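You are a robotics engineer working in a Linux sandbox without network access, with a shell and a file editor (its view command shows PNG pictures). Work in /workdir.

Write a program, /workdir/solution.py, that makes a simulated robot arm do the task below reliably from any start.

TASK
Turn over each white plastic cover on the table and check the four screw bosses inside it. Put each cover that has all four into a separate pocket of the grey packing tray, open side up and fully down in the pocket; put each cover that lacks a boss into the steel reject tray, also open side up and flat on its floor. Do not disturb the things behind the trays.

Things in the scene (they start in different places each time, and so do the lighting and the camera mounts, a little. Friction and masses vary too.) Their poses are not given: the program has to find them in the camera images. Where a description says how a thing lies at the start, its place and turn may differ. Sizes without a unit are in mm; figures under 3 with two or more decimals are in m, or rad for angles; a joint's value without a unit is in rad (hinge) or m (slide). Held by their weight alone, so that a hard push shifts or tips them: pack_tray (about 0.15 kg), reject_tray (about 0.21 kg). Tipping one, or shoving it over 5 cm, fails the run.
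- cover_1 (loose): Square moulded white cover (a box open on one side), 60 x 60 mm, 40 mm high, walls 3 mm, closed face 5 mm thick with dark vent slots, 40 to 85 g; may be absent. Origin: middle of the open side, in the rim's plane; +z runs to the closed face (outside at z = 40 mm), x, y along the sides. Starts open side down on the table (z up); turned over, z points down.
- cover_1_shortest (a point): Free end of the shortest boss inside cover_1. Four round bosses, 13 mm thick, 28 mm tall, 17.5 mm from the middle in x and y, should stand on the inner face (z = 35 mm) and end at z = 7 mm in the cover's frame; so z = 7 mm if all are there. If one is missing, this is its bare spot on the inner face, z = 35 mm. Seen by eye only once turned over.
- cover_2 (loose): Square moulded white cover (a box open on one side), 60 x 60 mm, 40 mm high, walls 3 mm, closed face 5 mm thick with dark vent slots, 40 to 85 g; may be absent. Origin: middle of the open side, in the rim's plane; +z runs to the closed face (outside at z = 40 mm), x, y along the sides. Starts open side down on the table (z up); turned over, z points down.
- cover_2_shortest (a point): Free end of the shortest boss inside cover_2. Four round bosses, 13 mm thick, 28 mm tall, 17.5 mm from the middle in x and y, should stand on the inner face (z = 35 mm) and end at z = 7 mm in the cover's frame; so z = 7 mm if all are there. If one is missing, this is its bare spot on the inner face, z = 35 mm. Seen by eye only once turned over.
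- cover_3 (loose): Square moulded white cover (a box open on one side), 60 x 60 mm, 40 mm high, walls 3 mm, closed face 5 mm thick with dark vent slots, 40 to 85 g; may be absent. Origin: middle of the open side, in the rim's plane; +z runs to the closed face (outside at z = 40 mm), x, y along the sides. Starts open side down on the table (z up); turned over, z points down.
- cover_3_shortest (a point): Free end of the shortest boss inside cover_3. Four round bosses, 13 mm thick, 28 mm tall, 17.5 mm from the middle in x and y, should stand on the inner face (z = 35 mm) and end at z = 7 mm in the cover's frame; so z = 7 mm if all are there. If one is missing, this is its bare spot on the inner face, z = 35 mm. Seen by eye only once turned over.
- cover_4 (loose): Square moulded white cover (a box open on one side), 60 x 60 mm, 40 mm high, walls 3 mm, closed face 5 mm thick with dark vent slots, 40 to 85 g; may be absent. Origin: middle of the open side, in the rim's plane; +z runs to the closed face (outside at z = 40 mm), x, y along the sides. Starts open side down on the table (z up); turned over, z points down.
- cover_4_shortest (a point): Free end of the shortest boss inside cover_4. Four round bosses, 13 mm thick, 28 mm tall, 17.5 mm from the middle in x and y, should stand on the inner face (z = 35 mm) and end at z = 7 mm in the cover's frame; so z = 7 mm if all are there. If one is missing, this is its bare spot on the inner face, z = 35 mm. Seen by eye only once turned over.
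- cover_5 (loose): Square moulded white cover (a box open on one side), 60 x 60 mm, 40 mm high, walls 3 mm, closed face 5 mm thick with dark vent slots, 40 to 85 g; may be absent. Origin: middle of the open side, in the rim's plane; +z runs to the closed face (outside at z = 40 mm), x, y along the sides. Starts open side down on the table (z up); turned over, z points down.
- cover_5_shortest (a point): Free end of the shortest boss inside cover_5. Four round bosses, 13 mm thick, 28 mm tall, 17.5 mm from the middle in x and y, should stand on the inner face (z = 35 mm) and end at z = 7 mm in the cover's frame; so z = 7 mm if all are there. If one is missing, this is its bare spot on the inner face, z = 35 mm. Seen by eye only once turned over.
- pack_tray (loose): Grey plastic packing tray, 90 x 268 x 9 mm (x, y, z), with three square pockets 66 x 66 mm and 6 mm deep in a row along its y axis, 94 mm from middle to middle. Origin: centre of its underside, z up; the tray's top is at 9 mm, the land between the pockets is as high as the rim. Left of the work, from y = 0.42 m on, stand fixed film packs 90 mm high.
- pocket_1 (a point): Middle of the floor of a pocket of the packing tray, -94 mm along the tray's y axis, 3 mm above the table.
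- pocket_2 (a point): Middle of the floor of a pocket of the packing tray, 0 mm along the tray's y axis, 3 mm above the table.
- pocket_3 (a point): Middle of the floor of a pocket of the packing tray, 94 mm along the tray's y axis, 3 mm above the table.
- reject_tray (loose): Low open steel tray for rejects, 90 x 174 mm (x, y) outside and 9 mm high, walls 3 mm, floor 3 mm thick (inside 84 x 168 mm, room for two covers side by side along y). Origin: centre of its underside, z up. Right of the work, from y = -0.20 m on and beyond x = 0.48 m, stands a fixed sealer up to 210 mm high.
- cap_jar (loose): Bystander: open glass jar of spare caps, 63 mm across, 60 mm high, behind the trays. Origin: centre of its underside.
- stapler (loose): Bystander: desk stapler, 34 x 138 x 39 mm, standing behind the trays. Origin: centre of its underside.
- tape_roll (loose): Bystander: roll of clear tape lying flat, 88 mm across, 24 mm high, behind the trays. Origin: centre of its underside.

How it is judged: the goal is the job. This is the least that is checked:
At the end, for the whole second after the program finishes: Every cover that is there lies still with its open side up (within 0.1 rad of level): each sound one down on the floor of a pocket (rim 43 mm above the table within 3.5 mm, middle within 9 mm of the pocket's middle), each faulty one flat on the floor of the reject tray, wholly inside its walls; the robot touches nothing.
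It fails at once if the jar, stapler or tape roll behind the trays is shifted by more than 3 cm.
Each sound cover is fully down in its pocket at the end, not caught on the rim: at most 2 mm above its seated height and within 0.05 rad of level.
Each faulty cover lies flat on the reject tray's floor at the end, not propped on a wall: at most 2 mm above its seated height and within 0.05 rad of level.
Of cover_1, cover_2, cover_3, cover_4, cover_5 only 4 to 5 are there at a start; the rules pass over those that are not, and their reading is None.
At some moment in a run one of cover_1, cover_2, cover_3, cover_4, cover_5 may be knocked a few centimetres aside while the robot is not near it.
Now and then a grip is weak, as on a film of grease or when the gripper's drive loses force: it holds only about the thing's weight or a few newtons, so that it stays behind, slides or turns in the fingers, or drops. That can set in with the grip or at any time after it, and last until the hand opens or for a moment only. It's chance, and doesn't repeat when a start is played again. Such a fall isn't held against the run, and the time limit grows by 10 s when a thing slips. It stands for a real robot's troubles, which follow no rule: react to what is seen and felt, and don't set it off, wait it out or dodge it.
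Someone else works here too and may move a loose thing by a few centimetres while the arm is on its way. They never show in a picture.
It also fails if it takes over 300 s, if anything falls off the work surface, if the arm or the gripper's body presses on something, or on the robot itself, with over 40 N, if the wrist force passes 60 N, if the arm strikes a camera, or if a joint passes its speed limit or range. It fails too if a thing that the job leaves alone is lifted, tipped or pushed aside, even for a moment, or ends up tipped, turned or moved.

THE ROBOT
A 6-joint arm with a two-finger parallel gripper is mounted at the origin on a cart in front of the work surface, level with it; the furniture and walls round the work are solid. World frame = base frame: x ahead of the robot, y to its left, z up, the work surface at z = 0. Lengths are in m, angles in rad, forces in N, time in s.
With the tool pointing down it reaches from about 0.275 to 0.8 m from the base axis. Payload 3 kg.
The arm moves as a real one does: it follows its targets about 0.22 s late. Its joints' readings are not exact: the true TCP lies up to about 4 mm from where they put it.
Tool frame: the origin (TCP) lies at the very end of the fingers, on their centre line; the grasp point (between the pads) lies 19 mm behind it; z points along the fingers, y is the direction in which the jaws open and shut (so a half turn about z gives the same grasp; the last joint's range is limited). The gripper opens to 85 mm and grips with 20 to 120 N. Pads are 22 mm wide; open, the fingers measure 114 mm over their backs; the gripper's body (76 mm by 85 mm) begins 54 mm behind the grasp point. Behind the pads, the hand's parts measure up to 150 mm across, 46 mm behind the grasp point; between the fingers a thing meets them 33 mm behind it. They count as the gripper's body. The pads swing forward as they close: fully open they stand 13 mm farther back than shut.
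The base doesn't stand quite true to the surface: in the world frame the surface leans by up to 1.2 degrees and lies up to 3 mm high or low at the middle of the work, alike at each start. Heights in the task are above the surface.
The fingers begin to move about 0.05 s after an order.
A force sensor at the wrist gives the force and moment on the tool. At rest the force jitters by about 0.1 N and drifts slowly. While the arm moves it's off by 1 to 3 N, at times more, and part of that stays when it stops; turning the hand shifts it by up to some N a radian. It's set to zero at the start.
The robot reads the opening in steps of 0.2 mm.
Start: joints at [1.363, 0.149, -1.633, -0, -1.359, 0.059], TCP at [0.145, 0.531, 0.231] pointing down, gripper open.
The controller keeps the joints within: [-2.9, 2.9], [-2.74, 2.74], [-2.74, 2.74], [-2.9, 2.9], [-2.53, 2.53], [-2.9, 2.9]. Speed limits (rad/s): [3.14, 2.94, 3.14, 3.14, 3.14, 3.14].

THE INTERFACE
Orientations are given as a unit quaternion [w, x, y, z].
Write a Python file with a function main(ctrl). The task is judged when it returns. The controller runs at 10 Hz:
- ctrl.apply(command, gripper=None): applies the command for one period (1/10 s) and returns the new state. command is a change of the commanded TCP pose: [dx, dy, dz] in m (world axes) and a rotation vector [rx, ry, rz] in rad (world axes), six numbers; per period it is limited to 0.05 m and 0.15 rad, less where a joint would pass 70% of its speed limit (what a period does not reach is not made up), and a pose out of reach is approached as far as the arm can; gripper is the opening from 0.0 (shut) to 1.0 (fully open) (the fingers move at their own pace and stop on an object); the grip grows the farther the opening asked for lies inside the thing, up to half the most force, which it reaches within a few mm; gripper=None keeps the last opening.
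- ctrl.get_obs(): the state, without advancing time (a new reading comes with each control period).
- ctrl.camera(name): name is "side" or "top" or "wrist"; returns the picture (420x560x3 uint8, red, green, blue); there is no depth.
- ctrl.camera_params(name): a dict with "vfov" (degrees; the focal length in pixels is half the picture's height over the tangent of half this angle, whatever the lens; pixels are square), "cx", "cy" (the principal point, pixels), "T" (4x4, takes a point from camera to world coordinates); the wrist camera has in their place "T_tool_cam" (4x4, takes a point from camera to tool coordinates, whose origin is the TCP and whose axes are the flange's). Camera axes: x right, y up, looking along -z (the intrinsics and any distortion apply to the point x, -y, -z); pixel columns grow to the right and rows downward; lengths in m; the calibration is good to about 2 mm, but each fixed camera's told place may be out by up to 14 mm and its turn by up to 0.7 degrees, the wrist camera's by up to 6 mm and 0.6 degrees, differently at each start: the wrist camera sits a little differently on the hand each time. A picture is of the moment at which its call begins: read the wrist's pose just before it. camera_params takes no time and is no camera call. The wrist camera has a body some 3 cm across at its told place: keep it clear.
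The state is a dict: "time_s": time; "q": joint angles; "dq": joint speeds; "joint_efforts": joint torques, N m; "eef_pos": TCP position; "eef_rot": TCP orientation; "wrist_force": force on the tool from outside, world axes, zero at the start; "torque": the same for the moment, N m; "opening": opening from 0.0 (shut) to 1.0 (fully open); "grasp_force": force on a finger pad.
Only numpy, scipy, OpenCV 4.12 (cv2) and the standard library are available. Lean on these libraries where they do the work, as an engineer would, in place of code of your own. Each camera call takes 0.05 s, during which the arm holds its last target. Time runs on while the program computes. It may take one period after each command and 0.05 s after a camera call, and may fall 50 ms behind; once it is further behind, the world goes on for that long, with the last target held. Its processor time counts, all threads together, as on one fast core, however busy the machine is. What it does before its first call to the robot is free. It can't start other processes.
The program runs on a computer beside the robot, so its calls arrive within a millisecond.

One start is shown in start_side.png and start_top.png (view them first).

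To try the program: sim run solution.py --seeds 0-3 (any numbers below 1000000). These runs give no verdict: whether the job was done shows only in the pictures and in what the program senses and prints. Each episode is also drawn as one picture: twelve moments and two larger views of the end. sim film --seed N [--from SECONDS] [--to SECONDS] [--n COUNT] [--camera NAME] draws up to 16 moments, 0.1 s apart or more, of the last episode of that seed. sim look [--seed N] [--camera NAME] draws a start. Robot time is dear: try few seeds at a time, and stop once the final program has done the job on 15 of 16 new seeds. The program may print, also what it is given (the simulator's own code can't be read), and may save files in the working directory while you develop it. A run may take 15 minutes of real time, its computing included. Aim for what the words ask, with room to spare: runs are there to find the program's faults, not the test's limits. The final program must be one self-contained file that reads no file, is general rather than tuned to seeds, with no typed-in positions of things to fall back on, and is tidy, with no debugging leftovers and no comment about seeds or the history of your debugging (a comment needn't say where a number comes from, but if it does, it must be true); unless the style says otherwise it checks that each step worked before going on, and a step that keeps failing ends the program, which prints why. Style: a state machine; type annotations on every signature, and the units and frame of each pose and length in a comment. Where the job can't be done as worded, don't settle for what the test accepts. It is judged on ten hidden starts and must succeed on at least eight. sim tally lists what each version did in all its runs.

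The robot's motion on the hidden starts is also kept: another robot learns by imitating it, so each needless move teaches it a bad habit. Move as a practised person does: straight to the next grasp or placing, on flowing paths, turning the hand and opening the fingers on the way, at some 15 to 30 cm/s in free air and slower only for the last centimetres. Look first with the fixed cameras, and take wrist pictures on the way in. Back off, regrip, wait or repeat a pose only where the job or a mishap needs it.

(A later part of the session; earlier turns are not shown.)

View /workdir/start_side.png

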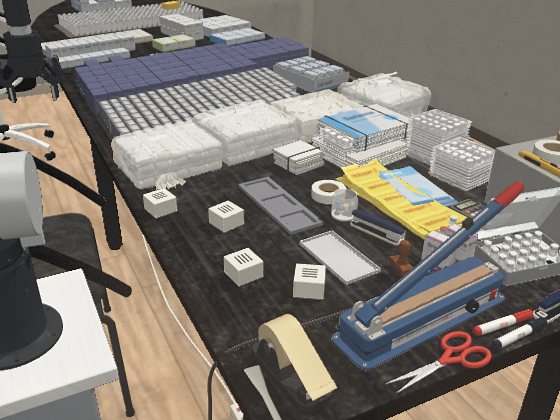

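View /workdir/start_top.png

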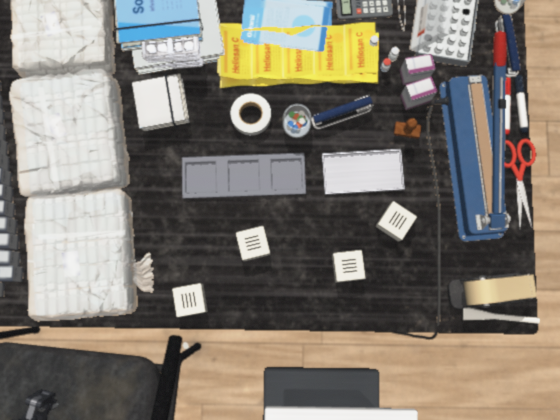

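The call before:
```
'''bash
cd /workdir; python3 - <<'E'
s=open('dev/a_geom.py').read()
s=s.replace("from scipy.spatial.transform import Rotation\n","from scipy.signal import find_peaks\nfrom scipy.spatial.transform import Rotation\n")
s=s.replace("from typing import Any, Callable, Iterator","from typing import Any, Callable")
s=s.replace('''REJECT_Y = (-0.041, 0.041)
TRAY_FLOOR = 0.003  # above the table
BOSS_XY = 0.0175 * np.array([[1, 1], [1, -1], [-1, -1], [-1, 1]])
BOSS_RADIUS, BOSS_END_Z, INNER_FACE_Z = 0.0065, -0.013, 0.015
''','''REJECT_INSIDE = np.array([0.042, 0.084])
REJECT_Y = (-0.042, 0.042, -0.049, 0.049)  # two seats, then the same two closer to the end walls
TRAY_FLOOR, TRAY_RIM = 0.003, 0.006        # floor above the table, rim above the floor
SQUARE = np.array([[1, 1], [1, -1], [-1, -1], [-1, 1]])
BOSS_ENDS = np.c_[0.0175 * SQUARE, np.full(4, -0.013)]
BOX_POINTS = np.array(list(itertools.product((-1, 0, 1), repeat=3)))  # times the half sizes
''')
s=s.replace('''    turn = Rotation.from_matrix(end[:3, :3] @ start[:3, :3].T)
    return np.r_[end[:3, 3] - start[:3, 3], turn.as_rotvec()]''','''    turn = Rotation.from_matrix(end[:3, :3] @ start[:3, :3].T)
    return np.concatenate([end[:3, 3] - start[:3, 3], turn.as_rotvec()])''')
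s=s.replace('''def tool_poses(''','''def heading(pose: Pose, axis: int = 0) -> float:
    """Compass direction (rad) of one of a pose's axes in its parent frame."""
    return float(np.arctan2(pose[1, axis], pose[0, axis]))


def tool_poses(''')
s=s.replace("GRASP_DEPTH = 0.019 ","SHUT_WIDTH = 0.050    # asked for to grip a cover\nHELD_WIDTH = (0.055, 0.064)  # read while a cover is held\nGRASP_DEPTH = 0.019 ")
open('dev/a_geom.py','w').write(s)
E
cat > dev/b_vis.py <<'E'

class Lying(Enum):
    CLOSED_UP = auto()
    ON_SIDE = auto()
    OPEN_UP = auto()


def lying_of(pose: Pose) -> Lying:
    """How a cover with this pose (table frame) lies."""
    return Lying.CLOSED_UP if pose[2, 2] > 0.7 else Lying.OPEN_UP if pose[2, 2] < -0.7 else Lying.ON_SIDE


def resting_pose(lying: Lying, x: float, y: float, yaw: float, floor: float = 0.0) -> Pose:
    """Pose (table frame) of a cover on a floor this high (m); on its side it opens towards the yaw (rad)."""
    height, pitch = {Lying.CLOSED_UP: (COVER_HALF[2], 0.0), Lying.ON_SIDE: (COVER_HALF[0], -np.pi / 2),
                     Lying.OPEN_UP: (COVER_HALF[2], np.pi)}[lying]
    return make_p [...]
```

        slack = 3 * np.sqrt(np.diag(spread)[:2].max())
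        fit = fit_thing(view, thing.half, prior, spread, prior, min(slack, 0.008))
        if fit.shown < 0.35:
            return
        wrong = fit.hollow > 0.12 or fit.support < 0.35
        if wrong or slack > 0.012 or fit.support < (0.8 if wanted else 0.55):
            if (wanted or thing.missed < 3) and self.search(view, thing, [prior], 0.06, 0.55, fit.support + 0.15):
                return
        if wrong:
            thing.missed += fit.shown > 0.6
        elif fit.support > (0.75 if slack > 0.012 else 0.55):
            self.accept(view, thing, fit.pose, fit)

    def search(self, view: View, thing: Thing, guesses: list[Pose], radius: float, turn: float,
               to_beat: float) -> bool:
        """Look for a thing within a radius (m) and turn (rad) of guesses (table frame); True if found."""
        parent = self.parent(view, thing)
        plane = parent[:3, [2, 0, 1]] if thing.held else np.eye(3)
        if thing.held:
            radius, turn = 0.028, 1.2
        taken = [other.pose[:3, 3] for other in self.covers
                 if is_cover(thing.half) and not (other is thing or thing.held or other.held or other.missed)]
        step = 0.14 if is_cover(thing.half) else 0.05
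        angles = step * np.arange(-int(turn / step), int(turn / step) + 1)
        fits = []
        for guess in guesses:
            for start in [guess] + sweep(view, thing.half, guess, plane, radius, angles, taken):
                start, sigma = self.loosened(view, thing, start)
                axes = self.twist_map(parent, np.zeros(3), np.zeros(3))
                spread = axes @ np.diag(sigma ** 2) @ axes.T + np.diag(25 * PICTURE_NOISE ** 2)
                fits.append(fit_thing(view, thing.half, start, spread, start, 0.005))
        fits = [fit for fit in fits if fit.shown > 0.4 and fit.hollow < 0.08 and self.plausible(view, thing, fit)]
        best = max(fits, key=lambda fit: fit.support, default=None)
        return best is not None and best.support > max(to_beat, 0.7) and self.accept(view, thing, best.pose)

    def plausible(self, view: View, thing: Thing, fit: Fit) -> bool:
        """Whether a fit can be trusted as a new place for a thing: a cover must show its vents or holes."""
        if thing.held or not is_cover(thing.half):
            return True
        if any(np.linalg.norm(other.pose[:3, 3] - fit.pose[:3, 3]) < 0.038
               for other in self.covers if not (other is thing or other.held or other.missed)):
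            return False
        vents = shows_vents(view, fit.pose)
        if view.eye_in(fit.pose)[2] > 0 and vents is not None:
            return vents
        return not vents and (fit.holes >= 2 or fit.support > 0.85)

    def loosened(self, view: View, thing: Thing, pose: Pose) -> tuple[Pose, Array]:
        """A prior for a thing found afresh near a pose (table frame): pose, and sigma in its parent's axes."""
        if thing.held:
            in_tool = centred_in_jaws(np.linalg.inv(view.links[6]) @ pose)
            return view.links[6] @ in_tool, SLIPPED
        if not is_cover(thing.half):
            return make_pose((*pose[:2, 3], thing.half[2]), (0, 0, heading(pose))), ON_TABLE
        points = transform(pose, BOX_POINTS * COVER_HALF)
        on_tray = any((np.abs(transform(np.linalg.inv(tray.pose), points)[:, :2]) < tray.half[:2] + 0.003)
                      .all(axis=1).any() for tray in self.trays)
        return levelled(pose, TRAY_FLOOR if on_tray else 0.0), MAYBE_PROPPED if on_tray else ON_TABLE

    def accept(self, view: View, thing: Thing, pose: Pose, fit: Fit | None = None) -> bool:
        """Take a thing to be at this pose (table frame), as moved if the filter can't explain that.

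        The fit, if given, was made from the filter's own prediction. Returns whether it was absorbed.
        """
        prior, spread, _ = self.predict(view, thing)
        fit = fit or fit_thing(view, thing.half, prior, spread, pose, 0.0)
        change = twist_between(prior, fit.pose)
        strained = np.abs(twist_between(pose, fit.pose)[3:]).max() > 0.05
        if strained or fit.support < 0.55 or change @ np.linalg.solve(spread, change) > SURPRISE:
            start, sigma = self.loosened(view, thing, pose)
            if thing in self.trays:
                for cover in self.covers:
                    if self.is_in(cover, thing):
                        self.reset(cover, start @ np.linalg.inv(thing.pose) @ cover.pose, 2 * RELEASED)
            self.reset(thing, np.linalg.inv(self.parent(view, thing)) @ start, sigma)
            prior, spread, _ = self.predict(view, thing)
            fit = fit_thing(view, thing.half, prior, spread, pose, 0.0)
        if fit.support < 0.55:
            return False
        vents = shows_vents(view, fit.pose) if is_cover(thing.half) and view.name == "wrist" else None
        facing_closed = view.eye_in(fit.pose)[2] > 0
        self.absorb(view, thing, fit)
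        if vents is not None and vents != facing_closed and fit.holes < 2 and fit.support > 0.8:
            thing.pose = thing.pose @ make_pose(rotvec=(np.pi, 0, 0))
        return True

    def find_again(self, view: View, cover: Thing) -> bool:
        """Look widely for a lost cover, however it may lie; True if found."""
        self.aim(view, cover)
        x, y = cover.pose[:2, 3]
        guesses = [resting_pose(lying, x, y, yaw) for lying, yaw in (
            (Lying.CLOSED_UP, 0), (Lying.OPEN_UP, 0), *((Lying.ON_SIDE, k * np.pi / 2) for k in range(4)))]
        return self.search(view, cover, guesses, 0.13, np.pi / 4 + 0.07, 0.0)

    def discover(self, view: View) -> None:
        """Add the trays, and any covers lying closed side up, that the top camera shows and are not known."""
        self.aim(view)
        if not self.trays:
            found = [(half, bright_rectangles(view, half)) for half in (PACK_HALF, REJECT_HALF)]
            for half, poses in found if all(poses for _, poses in found) else ():
                self.trays.append(self.add(Thing, poses[0], ON_TABLE))
                self.trays[-1].half = half
        for pose in bright_rectangles(view, COVER_HALF):
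            known = any(np.linalg.norm(cover.pose[:2, 3] - pose[:2, 3]) < 0.05 for cover in self.covers)
            if not known and len(self.covers) < 5 and shows_vents(view, pose):
                self.covers.append(self.add(Thing, pose, ON_TABLE))

    def is_in(self, cover: Thing, tray: Thing) -> bool:
        """Whether a cover lies open side up and flat on the floor of a pocket or of the reject tray."""
        if cover.held or cover.pose[2, 2] > -np.cos(0.05) or cover.pose[2, 3] > COVER_HALF[2] + TRAY_FLOOR + 0.0035:
            return False
        feet = transform(np.linalg.inv(tray.pose) @ cover.pose, np.c_[SQUARE, np.ones(4)] * COVER_HALF)[:, :2]
        if tray is self.trays[0]:
            return any(np.abs(feet - (0, y)).max() < POCKET_HALF + 0.002 for y in POCKET_Y)
        return bool((np.abs(feet) < REJECT_INSIDE + 0.002).all())

    def tray_for(self, cover: Thing) -> Thing:
        """The tray in which an inspected cover belongs."""
        return self.trays[0 if cover.sound else 1]

    def unfinished(self) -> list[Thing]:
        """Covers that are not in their trays, and any reject that takes up the room of both seats."""
        left = [cover for cover in self.covers if cover.sound is None or not self.is_in(cover, self.tray_for(cover))]
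        rejects = [cover for cover in self.covers if cover not in left and not cover.sound]
        if any(not cover.sound for cover in left) and len(rejects) == 1:
            if abs((np.linalg.inv(self.trays[1].pose) @ rejects[0].pose)[1, 3]) < 0.024:
                return rejects
        return left


def centred_in_jaws(in_tool: Pose) -> Pose:
    """A cover's pose (tool frame) as closing jaws leave it: in their middle and flat against them."""
    axis = np.abs(in_tool[1, :3]).argmax()
    across = in_tool[:3, axis] * np.sign(in_tool[1, axis])
    return nudge(in_tool, np.r_[0, -in_tool[1, 3], 0, np.cross(across, [0, 1, 0])])


def levelled(pose: Pose, floor: float) -> Pose:
    """A cover's pose (table frame) once it has settled flat on a floor this high (m)."""
    axis = np.abs(pose[2, :3]).argmax()
    upward = pose[:3, axis] * np.sign(pose[2, axis])
    turn = np.cross(upward, [0, 0, 1]) / np.sinc(np.arccos(min(upward[2], 1.0)) / np.pi)
    return nudge(pose, np.r_[0, 0, floor + COVER_HALF[axis] - pose[2, 3], turn])

E
cat > dev/c_plan.py <<'E'

# ---------------------------------------------------------------- planning

CELL = 0.003                       # m, side of a height-map cell
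MAP_LOW = np.array([-0.1, -0.7])   # m, table frame
MAP_SHAPE = (400, 534)
MARGINS = (0.012, 0.006, 0.003)    # m, sideways clearances tried in turn
CRUISE_HEIGHTS = (0.08, 0.10, 0.12, 0.15, 0.19, 0.25)  # m, of the grasp point, tried in turn
SPEED, TURN_RATE, JOINT_RATE = 0.30, 1.4, 1.6  # m/s, rad/s, rad/s
LANDING_SPEED = 0.04               # m/s
PERIOD = 0.1                       # s
MAX_LEAN = np.radians(62)
USUAL_AZIMUTH = -np.pi / 2         # rad; from here the hand leans away from the sealer to place a cover
# Leans (degrees) at which a cover may be gripped, each with the time (s) that it is held to cost.
LEANS = {Lying.CLOSED_UP: {40: 0.0, 32: 0.2, 50: 0.2},
         Lying.ON_SIDE: {50: 0.0, 57: 0.3, 43: 0.5},
         Lying.OPEN_UP: {-35: 0.0, -20: 0.2, 0: 3.0, 20: 4.0}}
RESTAND_LEANS = {0: 6.0, 25: 6.0, -25: 6.0}  # for a cover on its side whose open side can't be reached


class HeightMap:
    """How high the obstacles stand (m) over the table, widened by a margin."""

    def __init__(self, world: World, ignore: Thing | None, margin: float) -> None:
        """The cover to ignore is the one being handled; margin is in m."""
        self.heights = np.zeros(MAP_SHAPE, np.float32)
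        self.headroom = min(margin / 2, 0.004)
        self.fill_zone(*BYSTANDERS)
        for tray in world.trays:
            self.fill(transform(tray.pose, BOX_POINTS * (tray.half + 0.045)), 0.0)
        for zone in sorted(KEEP_OUT, key=lambda zone: zone[2]):
            self.fill_zone(*zone)
        boxes = [transform(thing.pose, BOX_POINTS * thing.half)
                 for thing in world.trays + world.covers if thing is not ignore and not thing.held]
        for corners in sorted(boxes, key=lambda corners: corners[:, 2].max()):
            self.fill(corners, corners[:, 2].max())
        size = 2 * round(margin / CELL) + 1
        self.heights = cv2.dilate(self.heights, cv2.getStructuringElement(cv2.MORPH_ELLIPSE, (size, size)))

    def fill(self, points: Array, height: float) -> None:
        """Set the height (m) under the hull of the points (m, table frame)."""
        cells = np.rint((points[:, :2] - MAP_LOW) / CELL).astype(np.int32)
        cv2.fillConvexPoly(self.heights, cv2.convexHull(np.ascontiguousarray(cells[:, ::-1])), float(height))

    def fill_zone(self, xs: tuple[float, float], ys: tuple[float, float], height: float) -> None:
        """Set the height (m) over a range of x and y (m, table frame)."""
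        self.fill(np.array(list(itertools.product(xs, ys))), height)

    def gap(self, points: Array) -> Array:
        """Least height (m) above the obstacles within each set of points (m, table frame)."""
        cells = np.clip(np.rint((points[..., :2] - MAP_LOW) / CELL).astype(int), 0, np.array(MAP_SHAPE) - 1)
        return (points[..., 2] - self.heights[cells[..., 0], cells[..., 1]]).min(axis=-1)

    def admits(self, hands: Hand) -> Array:
        """Which Hands are clear of everything, with the fingers open, and within the arm's reach."""
        good = self.gap(transform(tool_poses(hands), hand_points(OPEN_WIDTH))) > self.headroom
        if good.any():
            good[good] = reachable(hands[good])
        return good

    def clears(self, path: Hand, in_tool: Pose | None, spare: float) -> bool:
        """Whether the hand, and a held cover (pose in the tool frame), pass with this much to spare (m).

        Near its ends the path need only be about as clear as a vertical one would be.
        """
        parts = [hand_points(OPEN_WIDTH)]
        if in_tool is not None:
            parts.append(transform(in_tool, BOX_POINTS * COVER_HALF))
        for points in parts:
            gaps = self.gap(transform(tool_poses(path), points))
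            near_ends = np.minimum(*(gaps[end] + 0.3 * (path[:, 2] - path[end, 2]).clip(0) for end in (0, -1)))
            if (gaps < np.minimum(spare, near_ends) - 0.001).any():
                return False
        return True


def travel_time(start: Hand, end: Hand) -> Array:
    """A measure (s) of the moves between Hands, for ranking them."""
    change = end - start
    return np.hypot(np.linalg.norm(change[..., :3], axis=-1) / SPEED,
                    np.linalg.norm(change[..., 3:], axis=-1) / TURN_RATE)


def grasp_hand(cover: Pose, azimuth: float, lean: float) -> Hand:
    """The Hand that grips a cover (table frame) by two side walls, nearest this azimuth and lean (rad)."""
    normals = np.r_[cover[:3, :2].T, -cover[:3, :2].T]
    normals = normals[np.abs(normals[:, 2]) < 0.75]
    jaws = normals[np.argmax(normals @ [np.sin(azimuth), -np.cos(azimuth), 0])]
    azimuth += wrap(np.arctan2(jaws[0], -jaws[1]) - azimuth)
    sideways = GRIP_OFFSET * np.clip(lean / np.radians(30), -1, 1)
    point = cover[:3, 3] + [sideways * np.cos(azimuth), sideways * np.sin(azimuth), GRIP_OFFSET]
    if lying_of(cover) is Lying.ON_SIDE:
        point[2] += GRIP_OFFSET - abs(sideways)
    return np.r_[point, azimuth, lean]


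def grasp_options(cover: Pose) -> list[tuple[Hand, float]]:
    """The ways to grip a cover (table frame), each with what it costs later on (s)."""
    lying = lying_of(cover)
    if lying is Lying.ON_SIDE:
        closed_side = heading(cover, 2)
        sides = [(closed_side + np.pi, LEANS[lying] | RESTAND_LEANS), (closed_side, RESTAND_LEANS)]
    else:
        sides = [(heading(cover) + k * np.pi / 2, LEANS[lying]) for k in range(4)]
    bearing = np.arctan2(cover[1, 3], cover[0, 3])
    return [(grasp_hand(cover, bearing + wrap(azimuth - bearing), np.radians(lean)), cost)
            for azimuth, leans in sides for lean, cost in leans.items()]


def placing_hands(target: Pose, in_tool: Pose) -> Hand:
    """The Hands, if any, that bring a held cover (pose in the tool frame) to a target (table frame).

    A cover is the same after a quarter turn about its z axis, so there may be several.
    """
    quarters = np.array([make_pose(rotvec=(0, 0, k * np.pi / 2)) for k in range(4)])
    tools = target @ quarters @ np.linalg.inv(in_tool)
    hands = hands_of(tools)
    hands[:, :3] += target[:3, 3] - (tool_poses(hands) @ in_tool)[:, :3, 3]
    return hands[(np.abs(tools[:, 2, 1]) < 0.2) & (np.abs(hands[:, 4]) < MAX_LEAN)]


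def seat_pose(tray: Thing, y: float) -> Pose:
    """Pose (table frame) of a cover seated this far (m) along a tray's y axis."""
    x, y, _ = transform(tray.pose, np.array([[0, y, 0]]))[0]
    return resting_pose(Lying.OPEN_UP, x, y, heading(tray.pose), TRAY_FLOOR)


def choose_grasp(world: World, covers: list[Thing], now: Hand) -> tuple[Thing, Hand] | None:
    """The cover to take next and the Hand for it; one that is half done comes first."""
    options = []
    for cover in covers:
        hands, costs = map(np.array, zip(*grasp_options(cover.pose)))
        costs += travel_time(now, hands) + 0.6 * np.abs(hands[:, 3] - USUAL_AZIMUTH) / TURN_RATE
        costs += 20.0 * (lying_of(cover.pose) is Lying.CLOSED_UP)
        for tightness, margin in enumerate(MARGINS):
            good = HeightMap(world, cover, margin).admits(hands)
            options += [(cost + tightness ** 2, cover, hand) for cost, hand in zip(costs[good], hands[good])]
            if good[costs.argmin()]:
                break
    return min(options, key=lambda option: option[0])[1:] if options else None


def choose_seat(world: World, cover: Thing, now: Hand) -> tuple[float, Hand] | None:
    """A free seat (m along its tray) for the held cover and the Hand that puts it there."""
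    tray, options = world.tray_for(cover), []
    for tightness, margin in enumerate(MARGINS[1:]):
        heights = HeightMap(world, cover, margin)
        for rank, y in enumerate(POCKET_Y if cover.sound else REJECT_Y):
            seat = seat_pose(tray, y)
            hands = placing_hands(seat, cover.pose)
            if len(hands) and heights.gap(transform(seat, BOX_POINTS * COVER_HALF)) > -TRAY_RIM - 0.003:
                penalty = tightness + 2.0 * (not cover.sound and rank >= 2)
                options += [(travel_time(now, hand) + penalty, y, hand) for hand in hands[heights.admits(hands)]]
    return min(options, key=lambda option: option[0])[1:] if options else None


def choose_stand(world: World, cover: Thing, now: Hand) -> tuple[Pose, Hand] | None:
    """A free place (table frame) to put the held cover down and grip it again, and the Hand for it."""
    (x_low, x_high), (y_low, y_high) = STAND_AREA
    grid = np.mgrid[x_low:x_high:0.02, y_low:y_high:0.02].reshape(2, -1).T
    shifts = np.pad(grid, ((0, 0), (0, 3)))
    onward = np.r_[np.mean([tray.pose[:3, 3] for tray in world.trays], axis=0), USUAL_AZIMUTH, 0]
    for lying, margin in itertools.product((Lying.ON_SIDE, Lying.OPEN_UP, Lying.CLOSED_UP), MARGINS):
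        heights = HeightMap(world, cover, margin)
        targets, downs, regrips, costs = [], [], [], []
        for yaw in np.radians(np.arange(-150, 151, 15)):
            target = resting_pose(lying, 0, 0, yaw)
            free = heights.gap(transform(target, BOX_POINTS * COVER_HALF) + shifts[:, None, :3]) > -0.001
            for down, (lean, cost) in itertools.product(placing_hands(target, cover.pose), LEANS[lying].items()):
                targets += [target] * free.sum()
                downs.append(down + shifts[free])
                regrips.append(grasp_hand(target, yaw, np.radians(lean)) + shifts[free])
                costs.append(travel_time(now, downs[-1]) + 0.7 * travel_time(regrips[-1], onward) + cost)
        if not targets:
            continue
        downs, regrips, order = np.concatenate(downs), np.concatenate(regrips), np.argsort(np.concatenate(costs))
        for batch in np.array_split(order, len(order) // 300 + 1):
            batch = batch[heights.admits(regrips[batch])]
            batch = batch[heights.admits(downs[batch])] if len(batch) else batch
            if len(batch):
                target = targets[batch[0]].copy()
                target[:2, 3] = (tool_poses(downs[batch[0]]) @ cover.pose)[:2, 3]
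                return target, downs[batch[0]]
    return None


def curve(corners: list[Hand]) -> Hand:
    """Hands along a smooth path from the first corner to the last that rounds off the others."""
    degree = min(3, len(corners) - 1)
    knots = np.r_[np.zeros(degree), np.linspace(0, 1, len(corners) - degree + 1), np.ones(degree)]
    return BSpline(knots, np.array(corners), degree)(np.linspace(0, 1, 60))


def arch(start: Hand, end: Hand, height: float) -> Hand:
    """A path that leaves upward, crosses at about this height (m), turning on the way, and comes down."""
    over_start, over_end = start + 0.08 * (end - start), end + 0.04 * (start - end)
    over_start[2], over_end[2] = max(height, start[2]), max(height, end[2])
    rise, fall = over_start[2] - start[2], over_end[2] - end[2]
    return curve([start, start + UP * rise * 0.7, over_start, over_end,
                  end + UP * fall * 0.8, end + UP * fall * 0.4, end])


def route(world: World, cover: Thing | None, start: Hand, end: Hand, lowest: float) -> Hand:
    """The lowest clear arch between two Hands that crosses at least this high (m)."""
    heights = HeightMap(world, cover, MARGINS[2])
    in_tool = cover.pose if cover is not None and cover.held else None
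    for height in (height for height in CRUISE_HEIGHTS if height >= lowest):
        path = arch(start, end, height)
        if heights.clears(path, in_tool, 0.012):
            break
    return path


def timed(path: Hand, landing: float) -> Hand:
    """The path as one Hand per period, within the speed limits, slowing to the landing speed (m/s)."""
    lengths = np.linalg.norm(np.diff(path[:, :3], axis=0), axis=1)
    to_go = np.cumsum(lengths[::-1])[::-1] - lengths / 2
    durations = np.max([lengths / np.minimum(SPEED, landing + 5.0 * to_go),
                        np.linalg.norm(np.diff(path[:, 3:], axis=0), axis=1) / TURN_RATE,
                        np.abs(wrap(np.diff(joint_angles(tool_poses(path)), axis=0))).max(axis=1) / JOINT_RATE], axis=0)
    clock = np.r_[0, np.cumsum(durations + 1e-6)]
    even = np.linspace(0, clock[-1], int(clock[-1] / PERIOD) + 2)
    steps = np.stack([np.interp(even, clock, column) for column in path.T], axis=1)
    padded = np.pad(steps, ((1, 2), (0, 0)), mode="edge")
    return (padded[:-2] + padded[1:-1] + padded[2:])[1:] / 3

E
cat > dev/d_main.py <<'E'

# ---------------------------------------------------------------- motion

BUMP_FORCE, BLOCKED_FORCE, TOUCH_FORCE = 12.0, 5.0, 2.5  # N
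LEASH = 0.0035        # m, how far the command may run below a rim that the cover has not passed yet
COMMIT_HEIGHT = 0.04  # m above its goal, below which the hand goes only towards a thing it has just seen


class Outcome(Enum):
    ARRIVED = auto()
    CHANGED = auto()  # something moved, so the plan no longer holds
    UNSEEN = auto()   # the wrist camera did not find what the hand was going to
    BLOCKED = auto()
    DROPPED = auto()


class Robot:
    """The arm, gripper and cameras, addressed in the table frame."""

    def __init__(self, ctrl: Any) -> None:
        self.ctrl = ctrl
        self.cameras = {name: ctrl.camera_params(name) for name in ("top", "wrist")}
        self.world = World(np.array(self.cameras["top"]["T"]), np.array(self.cameras["wrist"]["T_tool_cam"]))
        self.state = ctrl.get_obs()
        self.command: Pose = link_poses(self.state["q"])[6]  # base frame, as the controller holds it
        self.hand: Hand = hands_of(self.command)             # last commanded

    @property
    def time(self) -> float:
        """Time (s) of the last reading."""
        return self.state["time_s"]

    @property
    def width(self) -> float:
        """Gripper opening (m)."""
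        return self.state["opening"] * STROKE

    @property
    def tool(self) -> Pose:
        """Where the tool is (table frame)."""
        return self.world.links(self.state["q"])[6]

    def step(self, hand: Hand, width: float | None = None) -> None:
        """Command a Hand, and an opening (m), for one period."""
        wanted = link_poses(self.state["q"])[6] @ np.linalg.inv(self.tool) @ tool_poses(hand)
        change = twist_between(self.command, wanted)
        change /= max(1.0, np.linalg.norm(change[:3]) / 0.049, np.linalg.norm(change[3:]) / 0.149)
        self.state = self.ctrl.apply(change, None if width is None else width / STROKE)
        self.command, self.hand = nudge(self.command, change), hand

    def picture(self, name: str) -> View:
        """Take a picture."""
        state, lens = self.ctrl.get_obs(), self.cameras[name]
        grey = cv2.cvtColor(self.ctrl.camera(name), cv2.COLOR_RGB2GRAY).astype(np.float32)
        focal = len(grey) / 2 / np.tan(np.radians(lens["vfov"]) / 2)
        return View(name, grey, focal, np.array([lens["cx"], lens["cy"]]), np.array(state["q"]),
                    state["opening"] * STROKE, state["time_s"])

    def move(self, path: Hand, cover: Thing | None = None, goal: Callable[[], Hand | None] | None = None,
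             watch: Thing | None = None, rim: float = 0.0) -> Outcome:
        """Follow a path, taking wrist pictures on the way and bending it towards the goal as that moves.

        The cover is the one held or reached for; a held one is lowered until it is down, minding a rim
        this high (m). The last descent starts only if the watched thing has just been seen.
        """
        carrying = cover is not None and cover.held
        wanted = tuple(thing for thing in (cover, watch) if thing is not None)
        steps, end = timed(path, LANDING_SPEED if wanted else SPEED / 2), path[-1]
        started, idle_force, view, waited = self.time, self.state["wrist_force"], None, 0
        for tick in itertools.count():
            high = int(np.sum(np.maximum.accumulate(steps[::-1, 2]) > end[2] + COMMIT_HEIGHT))
            unseen = watch is not None and (watch.missed > 0 or watch.seen_at < max(started, self.time - 1.2))
            if high == 1 and unseen:
                hand, waited = steps[0], waited + 1
            else:
                hand, steps = steps[0], steps[1:] if len(steps) > 1 else steps
                waited = waited + 1 if np.array_equal(hand, steps[0]) else 0
            if carrying and not high:
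                lowest = min(hands_of(self.tool)[2], end[2] + rim) - LEASH
                hand = hand + UP * (max(hand[2] - 0.0015, lowest) - hand[2])
            self.step(hand, None if carrying else OPEN_WIDTH)

            error = hands_of(self.tool) - end
            push = self.state["wrist_force"] - idle_force
            if carrying and self.width < HELD_WIDTH[0]:
                return Outcome.DROPPED
            if tick >= 5 and np.linalg.norm(push) > BUMP_FORCE and not (carrying and error[2] < 0.0025):
                return self.recoil()
            if tick < 5 or error[2] > rim + 0.01:
                idle_force = idle_force + (1.0 if tick < 5 else 0.3) * push
            elif carrying and not high:
                if error[2] < 0.0007 or (push[2] > TOUCH_FORCE and error[2] < 0.0025):
                    return Outcome.ARRIVED
                if push[2] > BLOCKED_FORCE:
                    return self.recoil()
            if not carrying and waited and not high:
                slop = 1.0 if wanted else 4.0
                if np.linalg.norm(error[:3]) < 0.0035 * slop and np.abs(error[3:]).max() < 0.035 * slop:
                    return Outcome.ARRIVED
            if waited > 8 and high:
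                return Outcome.UNSEEN
            if waited > 20:
                self.command = link_poses(self.state["q"])[6]
                return self.recoil()

            if view is not None:
                self.world.observe(view, wanted)
                new_end = goal() if goal else end
                if new_end is None:
                    return Outcome.CHANGED
                shift = new_end - end
                moved = np.linalg.norm(shift[:3]) + 0.05 * np.abs(shift[3:]).max()
                if moved > 0.008 + 0.02 * high:
                    return Outcome.CHANGED
                ramp = np.minimum(np.arange(1, len(steps) + 1) / min(max(high, 2), len(steps)), 1.0)
                steps, end = steps + ramp[:, None] * shift, new_end
                if wanted and high and not self.way_is_free(steps, cover):
                    return Outcome.CHANGED
            due = tick % (2 if high <= 5 and len(steps) > 1 else 3) == 1
            view = self.picture("wrist") if due and not (carrying and error[2] < rim + 0.012 and not high) else None

    def way_is_free(self, steps: Hand, cover: Thing) -> bool:
        """Whether the rest of a path is still clear, going by where things are now."""
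        heights = HeightMap(self.world, cover, 0.0)
        if cover.held and heights.gap(transform(tool_poses(steps[-1]) @ cover.pose, BOX_POINTS * COVER_HALF)) < -0.015:
            return False
        return bool(heights.admits(steps[-1:])[0]) and heights.clears(steps, cover.pose if cover.held else None, 0.0)

    def recoil(self) -> Outcome:
        """Take the pressure off after an unexpected contact."""
        hand = hands_of(self.tool) + UP * 0.003
        for _ in range(2):
            self.step(hand)
        return Outcome.BLOCKED

    def close_on(self, cover: Thing) -> bool:
        """Close the fingers; True if they stop at a cover's width, and the cover then counts as held."""
        for _ in range(10):
            before = self.width
            self.step(self.hand, SHUT_WIDTH)
            if self.width < HELD_WIDTH[1] and (self.state["grasp_force"] > 20 or before - self.width < 0.0005):
                break
        if not HELD_WIDTH[0] < self.width < HELD_WIDTH[1]:
            return False
        self.world.reset(cover, centred_in_jaws(np.linalg.inv(self.tool) @ cover.pose), GRIPPED)
        cover.held = True
        return True

    def let_go(self, cover: Thing, floor: float, sigma: Array) -> bool:
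        """Open the fingers, the cover settling on a floor this high (m) within sigma; True if they opened."""
        pose = self.tool @ cover.pose if cover.held else cover.pose
        self.world.reset(cover, levelled(pose, floor), sigma)
        cover.held, cover.missed = False, 0
        for _ in range(10):
            self.step(self.hand, OPEN_WIDTH)
            if self.width > OPEN_WIDTH - 0.006:
                return True
        return False


# ---------------------------------------------------------------- the job

MAX_REACHES = 12  # per cover
MAX_SETBACKS = 6  # in a row, without a cover being gripped or put down
TIME_LIMIT = 285.0  # s


class State(Enum):
    SURVEY = auto()   # find the trays and covers with the top camera
    REACH = auto()    # choose a cover and go to it
    GRIP = auto()
    INSPECT = auto()  # decide where the held cover goes
    STAND = auto()    # put it down on the table, a quarter turn further
    PLACE = auto()    # put it into its tray
    SEARCH = auto()   # rise and look for what was lost from sight
    VERIFY = auto()   # rise and check both trays
    DONE = auto()


class JobFailed(Exception):
    """A step keeps failing."""


class Job:
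    """The state machine: each state's method does one step, checks it and returns the next state."""

    def __init__(self, ctrl: Any) -> None:
        self.robot = Robot(ctrl)
        self.world = self.robot.world
        self.cover: Thing | None = None  # the one being handled
        self.setbacks = 0

    def run(self) -> None:
        """Go through the states until the job is done."""
        handlers = {State.SURVEY: self.survey, State.REACH: self.reach, State.GRIP: self.grip,
                    State.INSPECT: self.inspect, State.STAND: self.stand, State.PLACE: self.place,
                    State.SEARCH: self.search, State.VERIFY: self.verify}
        state = State.SURVEY
        while state is not State.DONE:
            if self.robot.time > TIME_LIMIT:
                raise JobFailed("out of time")
            state = handlers[state]()

    def setback(self, reason: str, state: State) -> State:
        """Report a step that did not work and go on with this state, unless that keeps happening."""
        print(f"{self.robot.time:.1f} s: {reason}")
        self.setbacks += 1
        if self.setbacks > MAX_SETBACKS:
            raise JobFailed(f"{self.setbacks} setbacks in a row, the last: {reason}")
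        return state

    def survey(self) -> State:
        view = self.robot.picture("top")
        self.world.discover(view)
        self.world.observe(view)
        if not self.world.trays or not self.world.covers or (len(self.world.covers) < 4 and self.setbacks < 2):
            return self.setback("the top camera does not show both trays and four covers", State.SURVEY)
        return State.REACH

    def reach(self) -> State:
        robot, left = self.robot, self.world.unfinished()
        if not left:
            return State.VERIFY
        choice = choose_grasp(self.world, left, robot.hand)
        if choice is None:
            self.cover = left[0]
            return self.setback("there is no room to grip any cover", State.SEARCH)
        cover, hand = choice
        self.cover, lying = cover, lying_of(cover.pose)
        cover.reaches += 1
        if cover.reaches > MAX_REACHES:
            raise JobFailed(f"a cover is still not in its tray after {MAX_REACHES} tries")

        def goal() -> Hand | None:
            same_job = lying_of(cover.pose) is lying and cover in self.world.unfinished()
            facing = lying is not Lying.ON_SIDE or cover.pose[:3, 2] @ closed_side > 0.5
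            return grasp_hand(cover.pose, hand[3], hand[4]) if same_job and facing else None

        closed_side, step = cover.pose[:3, 2].copy(), hand - robot.hand
        if np.linalg.norm(step[:3]) < 0.03 and abs(step[3]) < 0.15:
            path = curve([robot.hand, robot.hand + step / 2 + UP * 0.016, hand])
        else:
            path = route(self.world, cover, robot.hand, hand, 0.12)
        outcome = robot.move(path, cover, goal, watch=cover)
        if outcome is Outcome.ARRIVED and not cover.missed:
            return State.GRIP
        if outcome is Outcome.CHANGED:
            return self.setback("something moved while the hand was on its way", State.REACH)
        return self.setback("the cover is not where it was, or the way is blocked", State.SEARCH)

    def grip(self) -> State:
        if not self.robot.close_on(self.cover):
            return self.lose(f"the fingers closed to {self.robot.width * 1000:.0f} mm, not on a cover")
        self.setbacks = 0
        return State.INSPECT

    def inspect(self) -> State:
        cover = self.cover
        opening_faces_camera = (np.linalg.inv(cover.pose) @ self.world.mounts["wrist"].pose)[2, 3] < -0.09
        for _ in range(4 if opening_faces_camera else 0):
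            if cover.sound is None:
                self.world.track(self.robot.picture("wrist"), cover, True)
        return State.STAND if cover.sound is None else State.PLACE

    def stand(self) -> State:
        robot, cover = self.robot, self.cover
        choice = choose_stand(self.world, cover, robot.hand)
        if choice is None:
            raise JobFailed("there is no free place to put the cover down")
        target, hand = choice
        goal = self.follower(lambda: target, hand) if self.setbacks < 2 else None
        outcome = robot.move(route(self.world, cover, robot.hand, hand, 0.08), cover, goal)
        if outcome is Outcome.DROPPED:
            return self.lose("the cover slipped out of the fingers")
        if outcome is Outcome.ARRIVED:
            return self.release(0.0)
        if outcome is Outcome.BLOCKED and robot.hand[2] < hand[2] + 0.025:
            return self.lose("the cover met the table early")
        return self.setback("the cover turned in the fingers, or its place is not free", State.INSPECT)

    def place(self) -> State:
        robot, cover = self.robot, self.cover
        choice = choose_seat(self.world, cover, robot.hand)
        if choice is None or self.setbacks >= 4:
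            return self.setback("no free seat can be reached with this grip", State.STAND)
        (y, hand), tray = choice, self.world.tray_for(cover)
        path = route(self.world, cover, robot.hand, hand, 0.12 if self.setbacks < 2 else 0.19)
        goal = self.follower(lambda: seat_pose(tray, y), hand)
        outcome = robot.move(path, cover, goal, watch=tray, rim=TRAY_RIM)
        if outcome is Outcome.DROPPED:
            return self.lose("the cover slipped out of the fingers")
        if outcome is Outcome.ARRIVED:
            print(f"{robot.time:.1f} s: placed a {'sound' if cover.sound else 'faulty'} cover")
            return self.release(TRAY_FLOOR)
        return self.setback(f"the cover did not go into its seat ({outcome.name.lower()})", State.PLACE)

    def search(self) -> State:
        robot, cover = self.robot, self.cover
        azimuth = float(np.clip(robot.hand[3], -2.0, 2.0))
        back = 0.08 * np.array([np.cos(azimuth), np.sin(azimuth)])
        above = np.r_[np.clip(cover.pose[:2, 3] - back, (0.40, -0.08), (0.66, 0.40)), 0.17, azimuth, -0.15]
        aside = np.array([0.25, 0.46, 0.22, 0.0, 0.0])
        for hand in (above, self.over_trays(), aside):
            if self.look_from(hand, [cover]):
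                return State.REACH
        return self.setback("a cover is nowhere to be seen", State.SEARCH)

    def verify(self) -> State:
        covers = self.world.covers
        if not self.look_from(self.over_trays(), covers):
            self.cover = max(covers, key=lambda cover: cover.missed)
            return self.setback("a placed cover is not where it was left", State.SEARCH)
        self.world.discover(self.robot.picture("top"))
        if self.world.unfinished():
            return self.setback("a cover is out of its seat", State.REACH)
        return State.DONE

    def follower(self, target: Callable[[], Pose], hand: Hand) -> Callable[[], Hand | None]:
        """The Hand like this one that brings the held cover to a target (table frame) as both now lie."""
        def goal() -> Hand | None:
            return next((option for option in placing_hands(target(), self.cover.pose)
                         if abs(option[3] - hand[3]) < 0.7), None)
        return goal

    def release(self, floor: float) -> State:
        """Let go of a cover that is down on a floor this high (m)."""
        if not self.robot.let_go(self.cover, floor, RELEASED):
            raise JobFailed("the fingers do not open")
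        self.setbacks = 0
        return State.REACH

    def lose(self, reason: str) -> State:
        """Open the hand after a mishap and take the cover's place to be unknown."""
        self.robot.let_go(self.cover, 0.0, ON_TABLE)
        self.cover.missed = 1
        return self.setback(reason, State.SEARCH)

    def over_trays(self) -> Hand:
        """The Hand from which the wrist camera sees both trays."""
        pack, reject = (tray.pose[:2, 3] for tray in self.world.trays)
        x, y = 0.58 * pack + 0.42 * reject
        return np.array([x - 0.11, y, 0.22, 0.0, -0.3])

    def look_from(self, hand: Hand, covers: list[Thing]) -> bool:
        """Go to a Hand, looking on the way; True if the covers have all been found since setting off."""
        robot, world, started = self.robot, self.world, self.robot.time
        robot.move(route(world, None, robot.hand, hand, 0.15))
        for name in ("wrist", "top", "wrist"):
            view, doubtful = robot.picture(name), set()
            world.observe(view, tuple(covers + world.trays))
            for cover in covers:
                if (cover.missed or cover.seen_at < started) and not world.find_again(view, cover):
                    doubtful.add(cover)
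            if not doubtful:
                return True
        return False


def main(ctrl: Any) -> None:
    """Do the job with this controller and say how it ended."""
    job = Job(ctrl)
    try:
        job.run()
    except JobFailed as failure:
        print(f"Stopped at {job.robot.time:.1f} s: {failure}.")
    else:
        sound = sum(bool(cover.sound) for cover in job.world.covers)
        print(f"Done at {job.robot.time:.1f} s: {sound} packed, {len(job.world.covers) - sound} rejected.")
E
cat > dev/e_dbg.py <<'E'

# ---- development recorder
import pickle,copy,time,os
_main=main;REC=[];LOG=[];CUR={}
INJECT=eval(open('/workdir/dev/inject.txt').read() or 'None')
_obs=World.observe
def _observe(self,view,wanted=()):
    pre=pickle.dumps((self.joint_errors,self.covariance,[(p.pose,getattr(p,'held',0),getattr(p,'missed',0)) for p in self.parts],[self.parts.index(w) for w in wanted]))
    CUR['fits']=[];t=time.process_time();_obs(self,view,wanted);t=time.process_time()-t
    REC.append(dict(name=view.name,grey=view.grey.astype('u1'),focal=view.focal,centre=view.centre,joints=view.joints,width=view.width,time=view.time,pre=pre,cpu=t,fits=CUR['fits'],state=CUR.get('state'),cam=view.pose,
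      things=[(self.parent(view,x)@x.pose,x.half,x.seen_at==view.time,x.missed,x.held) for x in self.trays+self.covers]))
World.observe=_observe
_reset=World.reset
def _r(self,part,pose,sigma):
    if any(sigma is s for s in(ON_TABLE,MAYBE_PROPPED,SLIPPED)) and CUR['job'].robot.time>0.2:
        print(f"   [{CUR['job'].robot.time:.1f} reset part {self.parts.index(part)-3} held={part.held} d={np.round(twist_between(part.pose,pose)*1000)} {lying_of(pose).name}]")
    _reset(self,part,pose,sigma)
for _n in 'survey reach grip inspect stand place search verify'.split():
    def _w(f,n):
        def g(self):
            CUR['state']=n;CUR['n']=CUR.get('n',0)+1;CUR['t0']=self.robot.time;CUR[n+'#']=CUR.get(n+'#',0)+1;return f(self)
        return g
    setattr(Job,_n,_w(getattr(Job,_n),_n))
class _C:
    def __init__(s,c): s.c=c
    def __getattr__(s,n): return getattr(s.c,n)
    def apply(s,d,g=None):
        for st,k,dt in INJECT or ():
            if CUR.get('state')==st and CUR[st+'#']==k and CUR['job'].robot.time-CUR['t0']>dt and (st,k) not in CUR:
                CUR[st,k]=1;s.c.apply(d*0,.85);s.c.apply(d*0,.85);g=SHUT_WIDTH/STROKE;print('   [injected drop]')
        o=s.c.apply(d,g);LOG.append((CUR.get('state'),CUR.get('n'),o,np.array(d),CUR['job'].robot.hand));return o
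def main(ctrl):
    np.set_printoptions(precision=3,suppress=True,linewidth=170)
    job=CUR['job']=Job(_C(ctrl));World.reset=_r;W=job.world
    try: job.run();print('DONE',job.robot.time)
    except JobFailed as f: print('FAILED',f)
    finally:
        for c in W.covers:
            t=W.tray_for(c);p=np.linalg.inv(t.pose)@c.pose
            print('  ',c.sound,len(c.boss_counts),np.bincount(c.boss_counts,minlength=5)[2:],'in tray mm',(p[:3,3]*1000).round(1),'yaw',round(wrap(4*heading(p))/4,3),'tilt',round(np.arccos(min(1,abs(p[2,2]))),3))
        cpu=np.array([r['cpu'] for r in REC]);print('   cpu',cpu.mean().round(3),cpu.max().round(3),'gaps',[(l[0],round(l[2]['time_s'],1),round(l[2]['time_s']-k[2]['time_s'],2)) for k,l in zip(LOG,LOG[1:]) if l[2]['time_s']-k[2]['time_s']>.21])
        tag=f"{job.robot.cameras['top']['cx']:.3f}";print('   tag',tag);os.makedirs('/workdir/dev/r',exist_ok=True)
        for r in REC: r['grey']=cv2.imencode('.png',r['grey'],[cv2.IMWRITE_PNG_COMPRESSION,1])[1]
        pickle.dump((REC[:450],LOG),open(f'/workdir/dev/r/{tag}.pkl','wb'))
E
cat > dev/build.sh <<'E'
cd /workdir; cat dev/a_geom.py dev/b_vis.py dev/c_plan.py dev/d_main.py > solution.py; cat solution.py dev/e_dbg.py > test.py
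E
: > dev/inject.txt; sh dev/build.sh
cat > dev/plan_test.py <<'E'
import sys,time;sys.path.insert(0,'.')
from solution import *
rng=np.random.default_rng(0);bad=0;T=[];stats=[]
for trial in range(40):
    W=World(np.eye(4),np.eye(4))
    for half,p,a in((PACK_HALF,(rng.uniform(.55,.65),rng.uniform(.2,.26)),.5),(REJECT_HALF,(rng.uniform(.58,.65),rng.uniform(-.03,.1)*0-.02),.15)):
        t=W.add(Thing,make_pose((*p,.0045),(0,0,rng.uniform(-a,a))),ON_TABLE);t.half=half;W.trays.append(t)
    hm=HeightMap(W,None,.015)
    while len(W.covers)<5:
        p=resting_pose(Lying.CLOSED_UP,rng.uniform(.36,.52),rng.uniform(-.1,.36),rng.uniform(0,6))
        if all(np.linalg.norm(p[:2,3]-c.pose[:2,3])>.098 for c in W.covers) and hm.gap(transform(p,BOX_POINTS*COVER_HALF))>-.001: W.covers.append(W.add(Thing,p,ON_TABLE))
    kinds=dict(zip(W.covers,rng.permutation([4,4,4,3,3])));now=np.array([.145,.53,.25,1.3,0]);tt=0
    def go(c,h,lo):
        global now,tt
        p=route(W,c,now,h,lo);tt+=len(timed(p,.04))*.1;stats.append((p[:,2].max(),reachable(p).all()));now=h
    for k in range(14):
        left=W.unfinished()
        if not left:break
        t0=time.time();ch=choose_grasp(W,left,now);t1=time.time()-t0
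        if ch is None: print(trial,'nograsp');break
        c,h=ch;ly=lying_of(c.pose)
        if ly is Lying.ON_SIDE: c.boss_counts=[kinds[c]]*2;now=h;tt+=1.5
        else: go(c,h,.12)
        c.pose=np.linalg.inv(tool_poses(h))@c.pose;c.held=True
        t0=time.time();ch=choose_seat(W,c,now) if c.sound is not None else None
        if ch is None:
            if c.sound is not None: print(trial,'noseat',np.degrees(h[3:]),c.sound)
            ch=choose_stand(W,c,now)
            if ch is None: print(trial,'nostand');break
            if lying_of(ch[0]) is not Lying.ON_SIDE: print(trial,'stand',lying_of(ch[0]))
        T.append((t1,time.time()-t0));
        if trial<2: print(ly.name,h[:2].round(2),np.degrees(h[3:]).round(),'->',ch[1][:2].round(2),np.degrees(ch[1][3:]).round())
        go(c,ch[1],.08 if ly is Lying.CLOSED_UP else .12);c.pose=tool_poses(now)@c.pose;c.held=False
    if k!=10: print(trial,k,tt)
T=np.array(T);print(T.mean(0),T.max(0),tt);s=np.array(stats);print(np.histogram(s[:,0],[0,.085,.105,.125,.155,.195,.3])[0],s[:,1].mean())
E
OMP_NUM_THREADS=1 OPENBLAS_NUM_THREADS=1 python3 dev/plan_test.py
```

```text
CLOSED_UP [0.4  0.33] [-54.  40.] -> [0.39 0.31] [-30. -50.]
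ON_SIDE [0.41 0.3 ] [-30.  50.] -> [0.61 0.23] [-72. -40.]
CLOSED_UP [0.46 0.23] [-83.  40.] -> [0.47 0.28] [  0. -50.]
ON_SIDE [0.49 0.28] [ 0. 50.] -> [0.58 0.03] [-83. -40.]
CLOSED_UP [0.41 0.08] [-80.  40.] -> [0.5  0.23] [-75. -50.]
ON_SIDE [0.5  0.21] [-75.  50.] -> [ 0.59 -0.05] [-83. -40.]
CLOSED_UP [ 0.41 -0.04] [-115.   40.] -> [0.47 0.03] [-120.  -50.]
ON_SIDE [0.46 0.01] [-120.   50.] -> [0.64 0.14] [-72. -40.]
CLOSED_UP [0.51 0.13] [-62.  40.] -> [0.5  0.15] [-90. -50.]
ON_SIDE [0.5  0.13] [-90.  50.] -> [0.59 0.3 ] [108. -40.]
CLOSED_UP [0.43 0.3 ] [-18.  40.] -> [0.5  0.19] [-60. -50.]
ON_SIDE [0.5  0.17] [-60.  50.] -> [0.61 0.18] [-64. -40.]
CLOSED_UP [0.38 0.2 ] [-114.   40.] -> [0.43 0.3 ] [  0. -50.]
ON_SIDE [0.45 0.3 ] [ 0. 50.] -> [0.56 0.26] [-64. -40.]
CLOSED_UP [0.39 0.07] [-47.  32.] -> [0.5  0.13] [-60. -58.]
ON_SIDE [0.5  0.11] [-60.  50.] -> [0.63 0.03] [-83. -40.]
CLOSED_UP [ 0.4  -0.02] [-129.   40.] -> [0.41 0.32] [  0. -50.]
ON_SIDE [0.43 0.32] [-0. 50.] -> [0.53 0.33] [116. -40.]
CLOSED_UP [ 0.52 -0.07] [-8. 40.] -> [ 0.49 -0.1 ] [ 15. -50.]
ON_SIDE [ 0.51 -0.1 ] [15. 50.] -> [ 0.64 -0.05] [-83. -40.]
[0.01880348 0.02353777] [0.04839897 0.05747652] 42.2
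[180   4 374   1   1  40] 0.91
```

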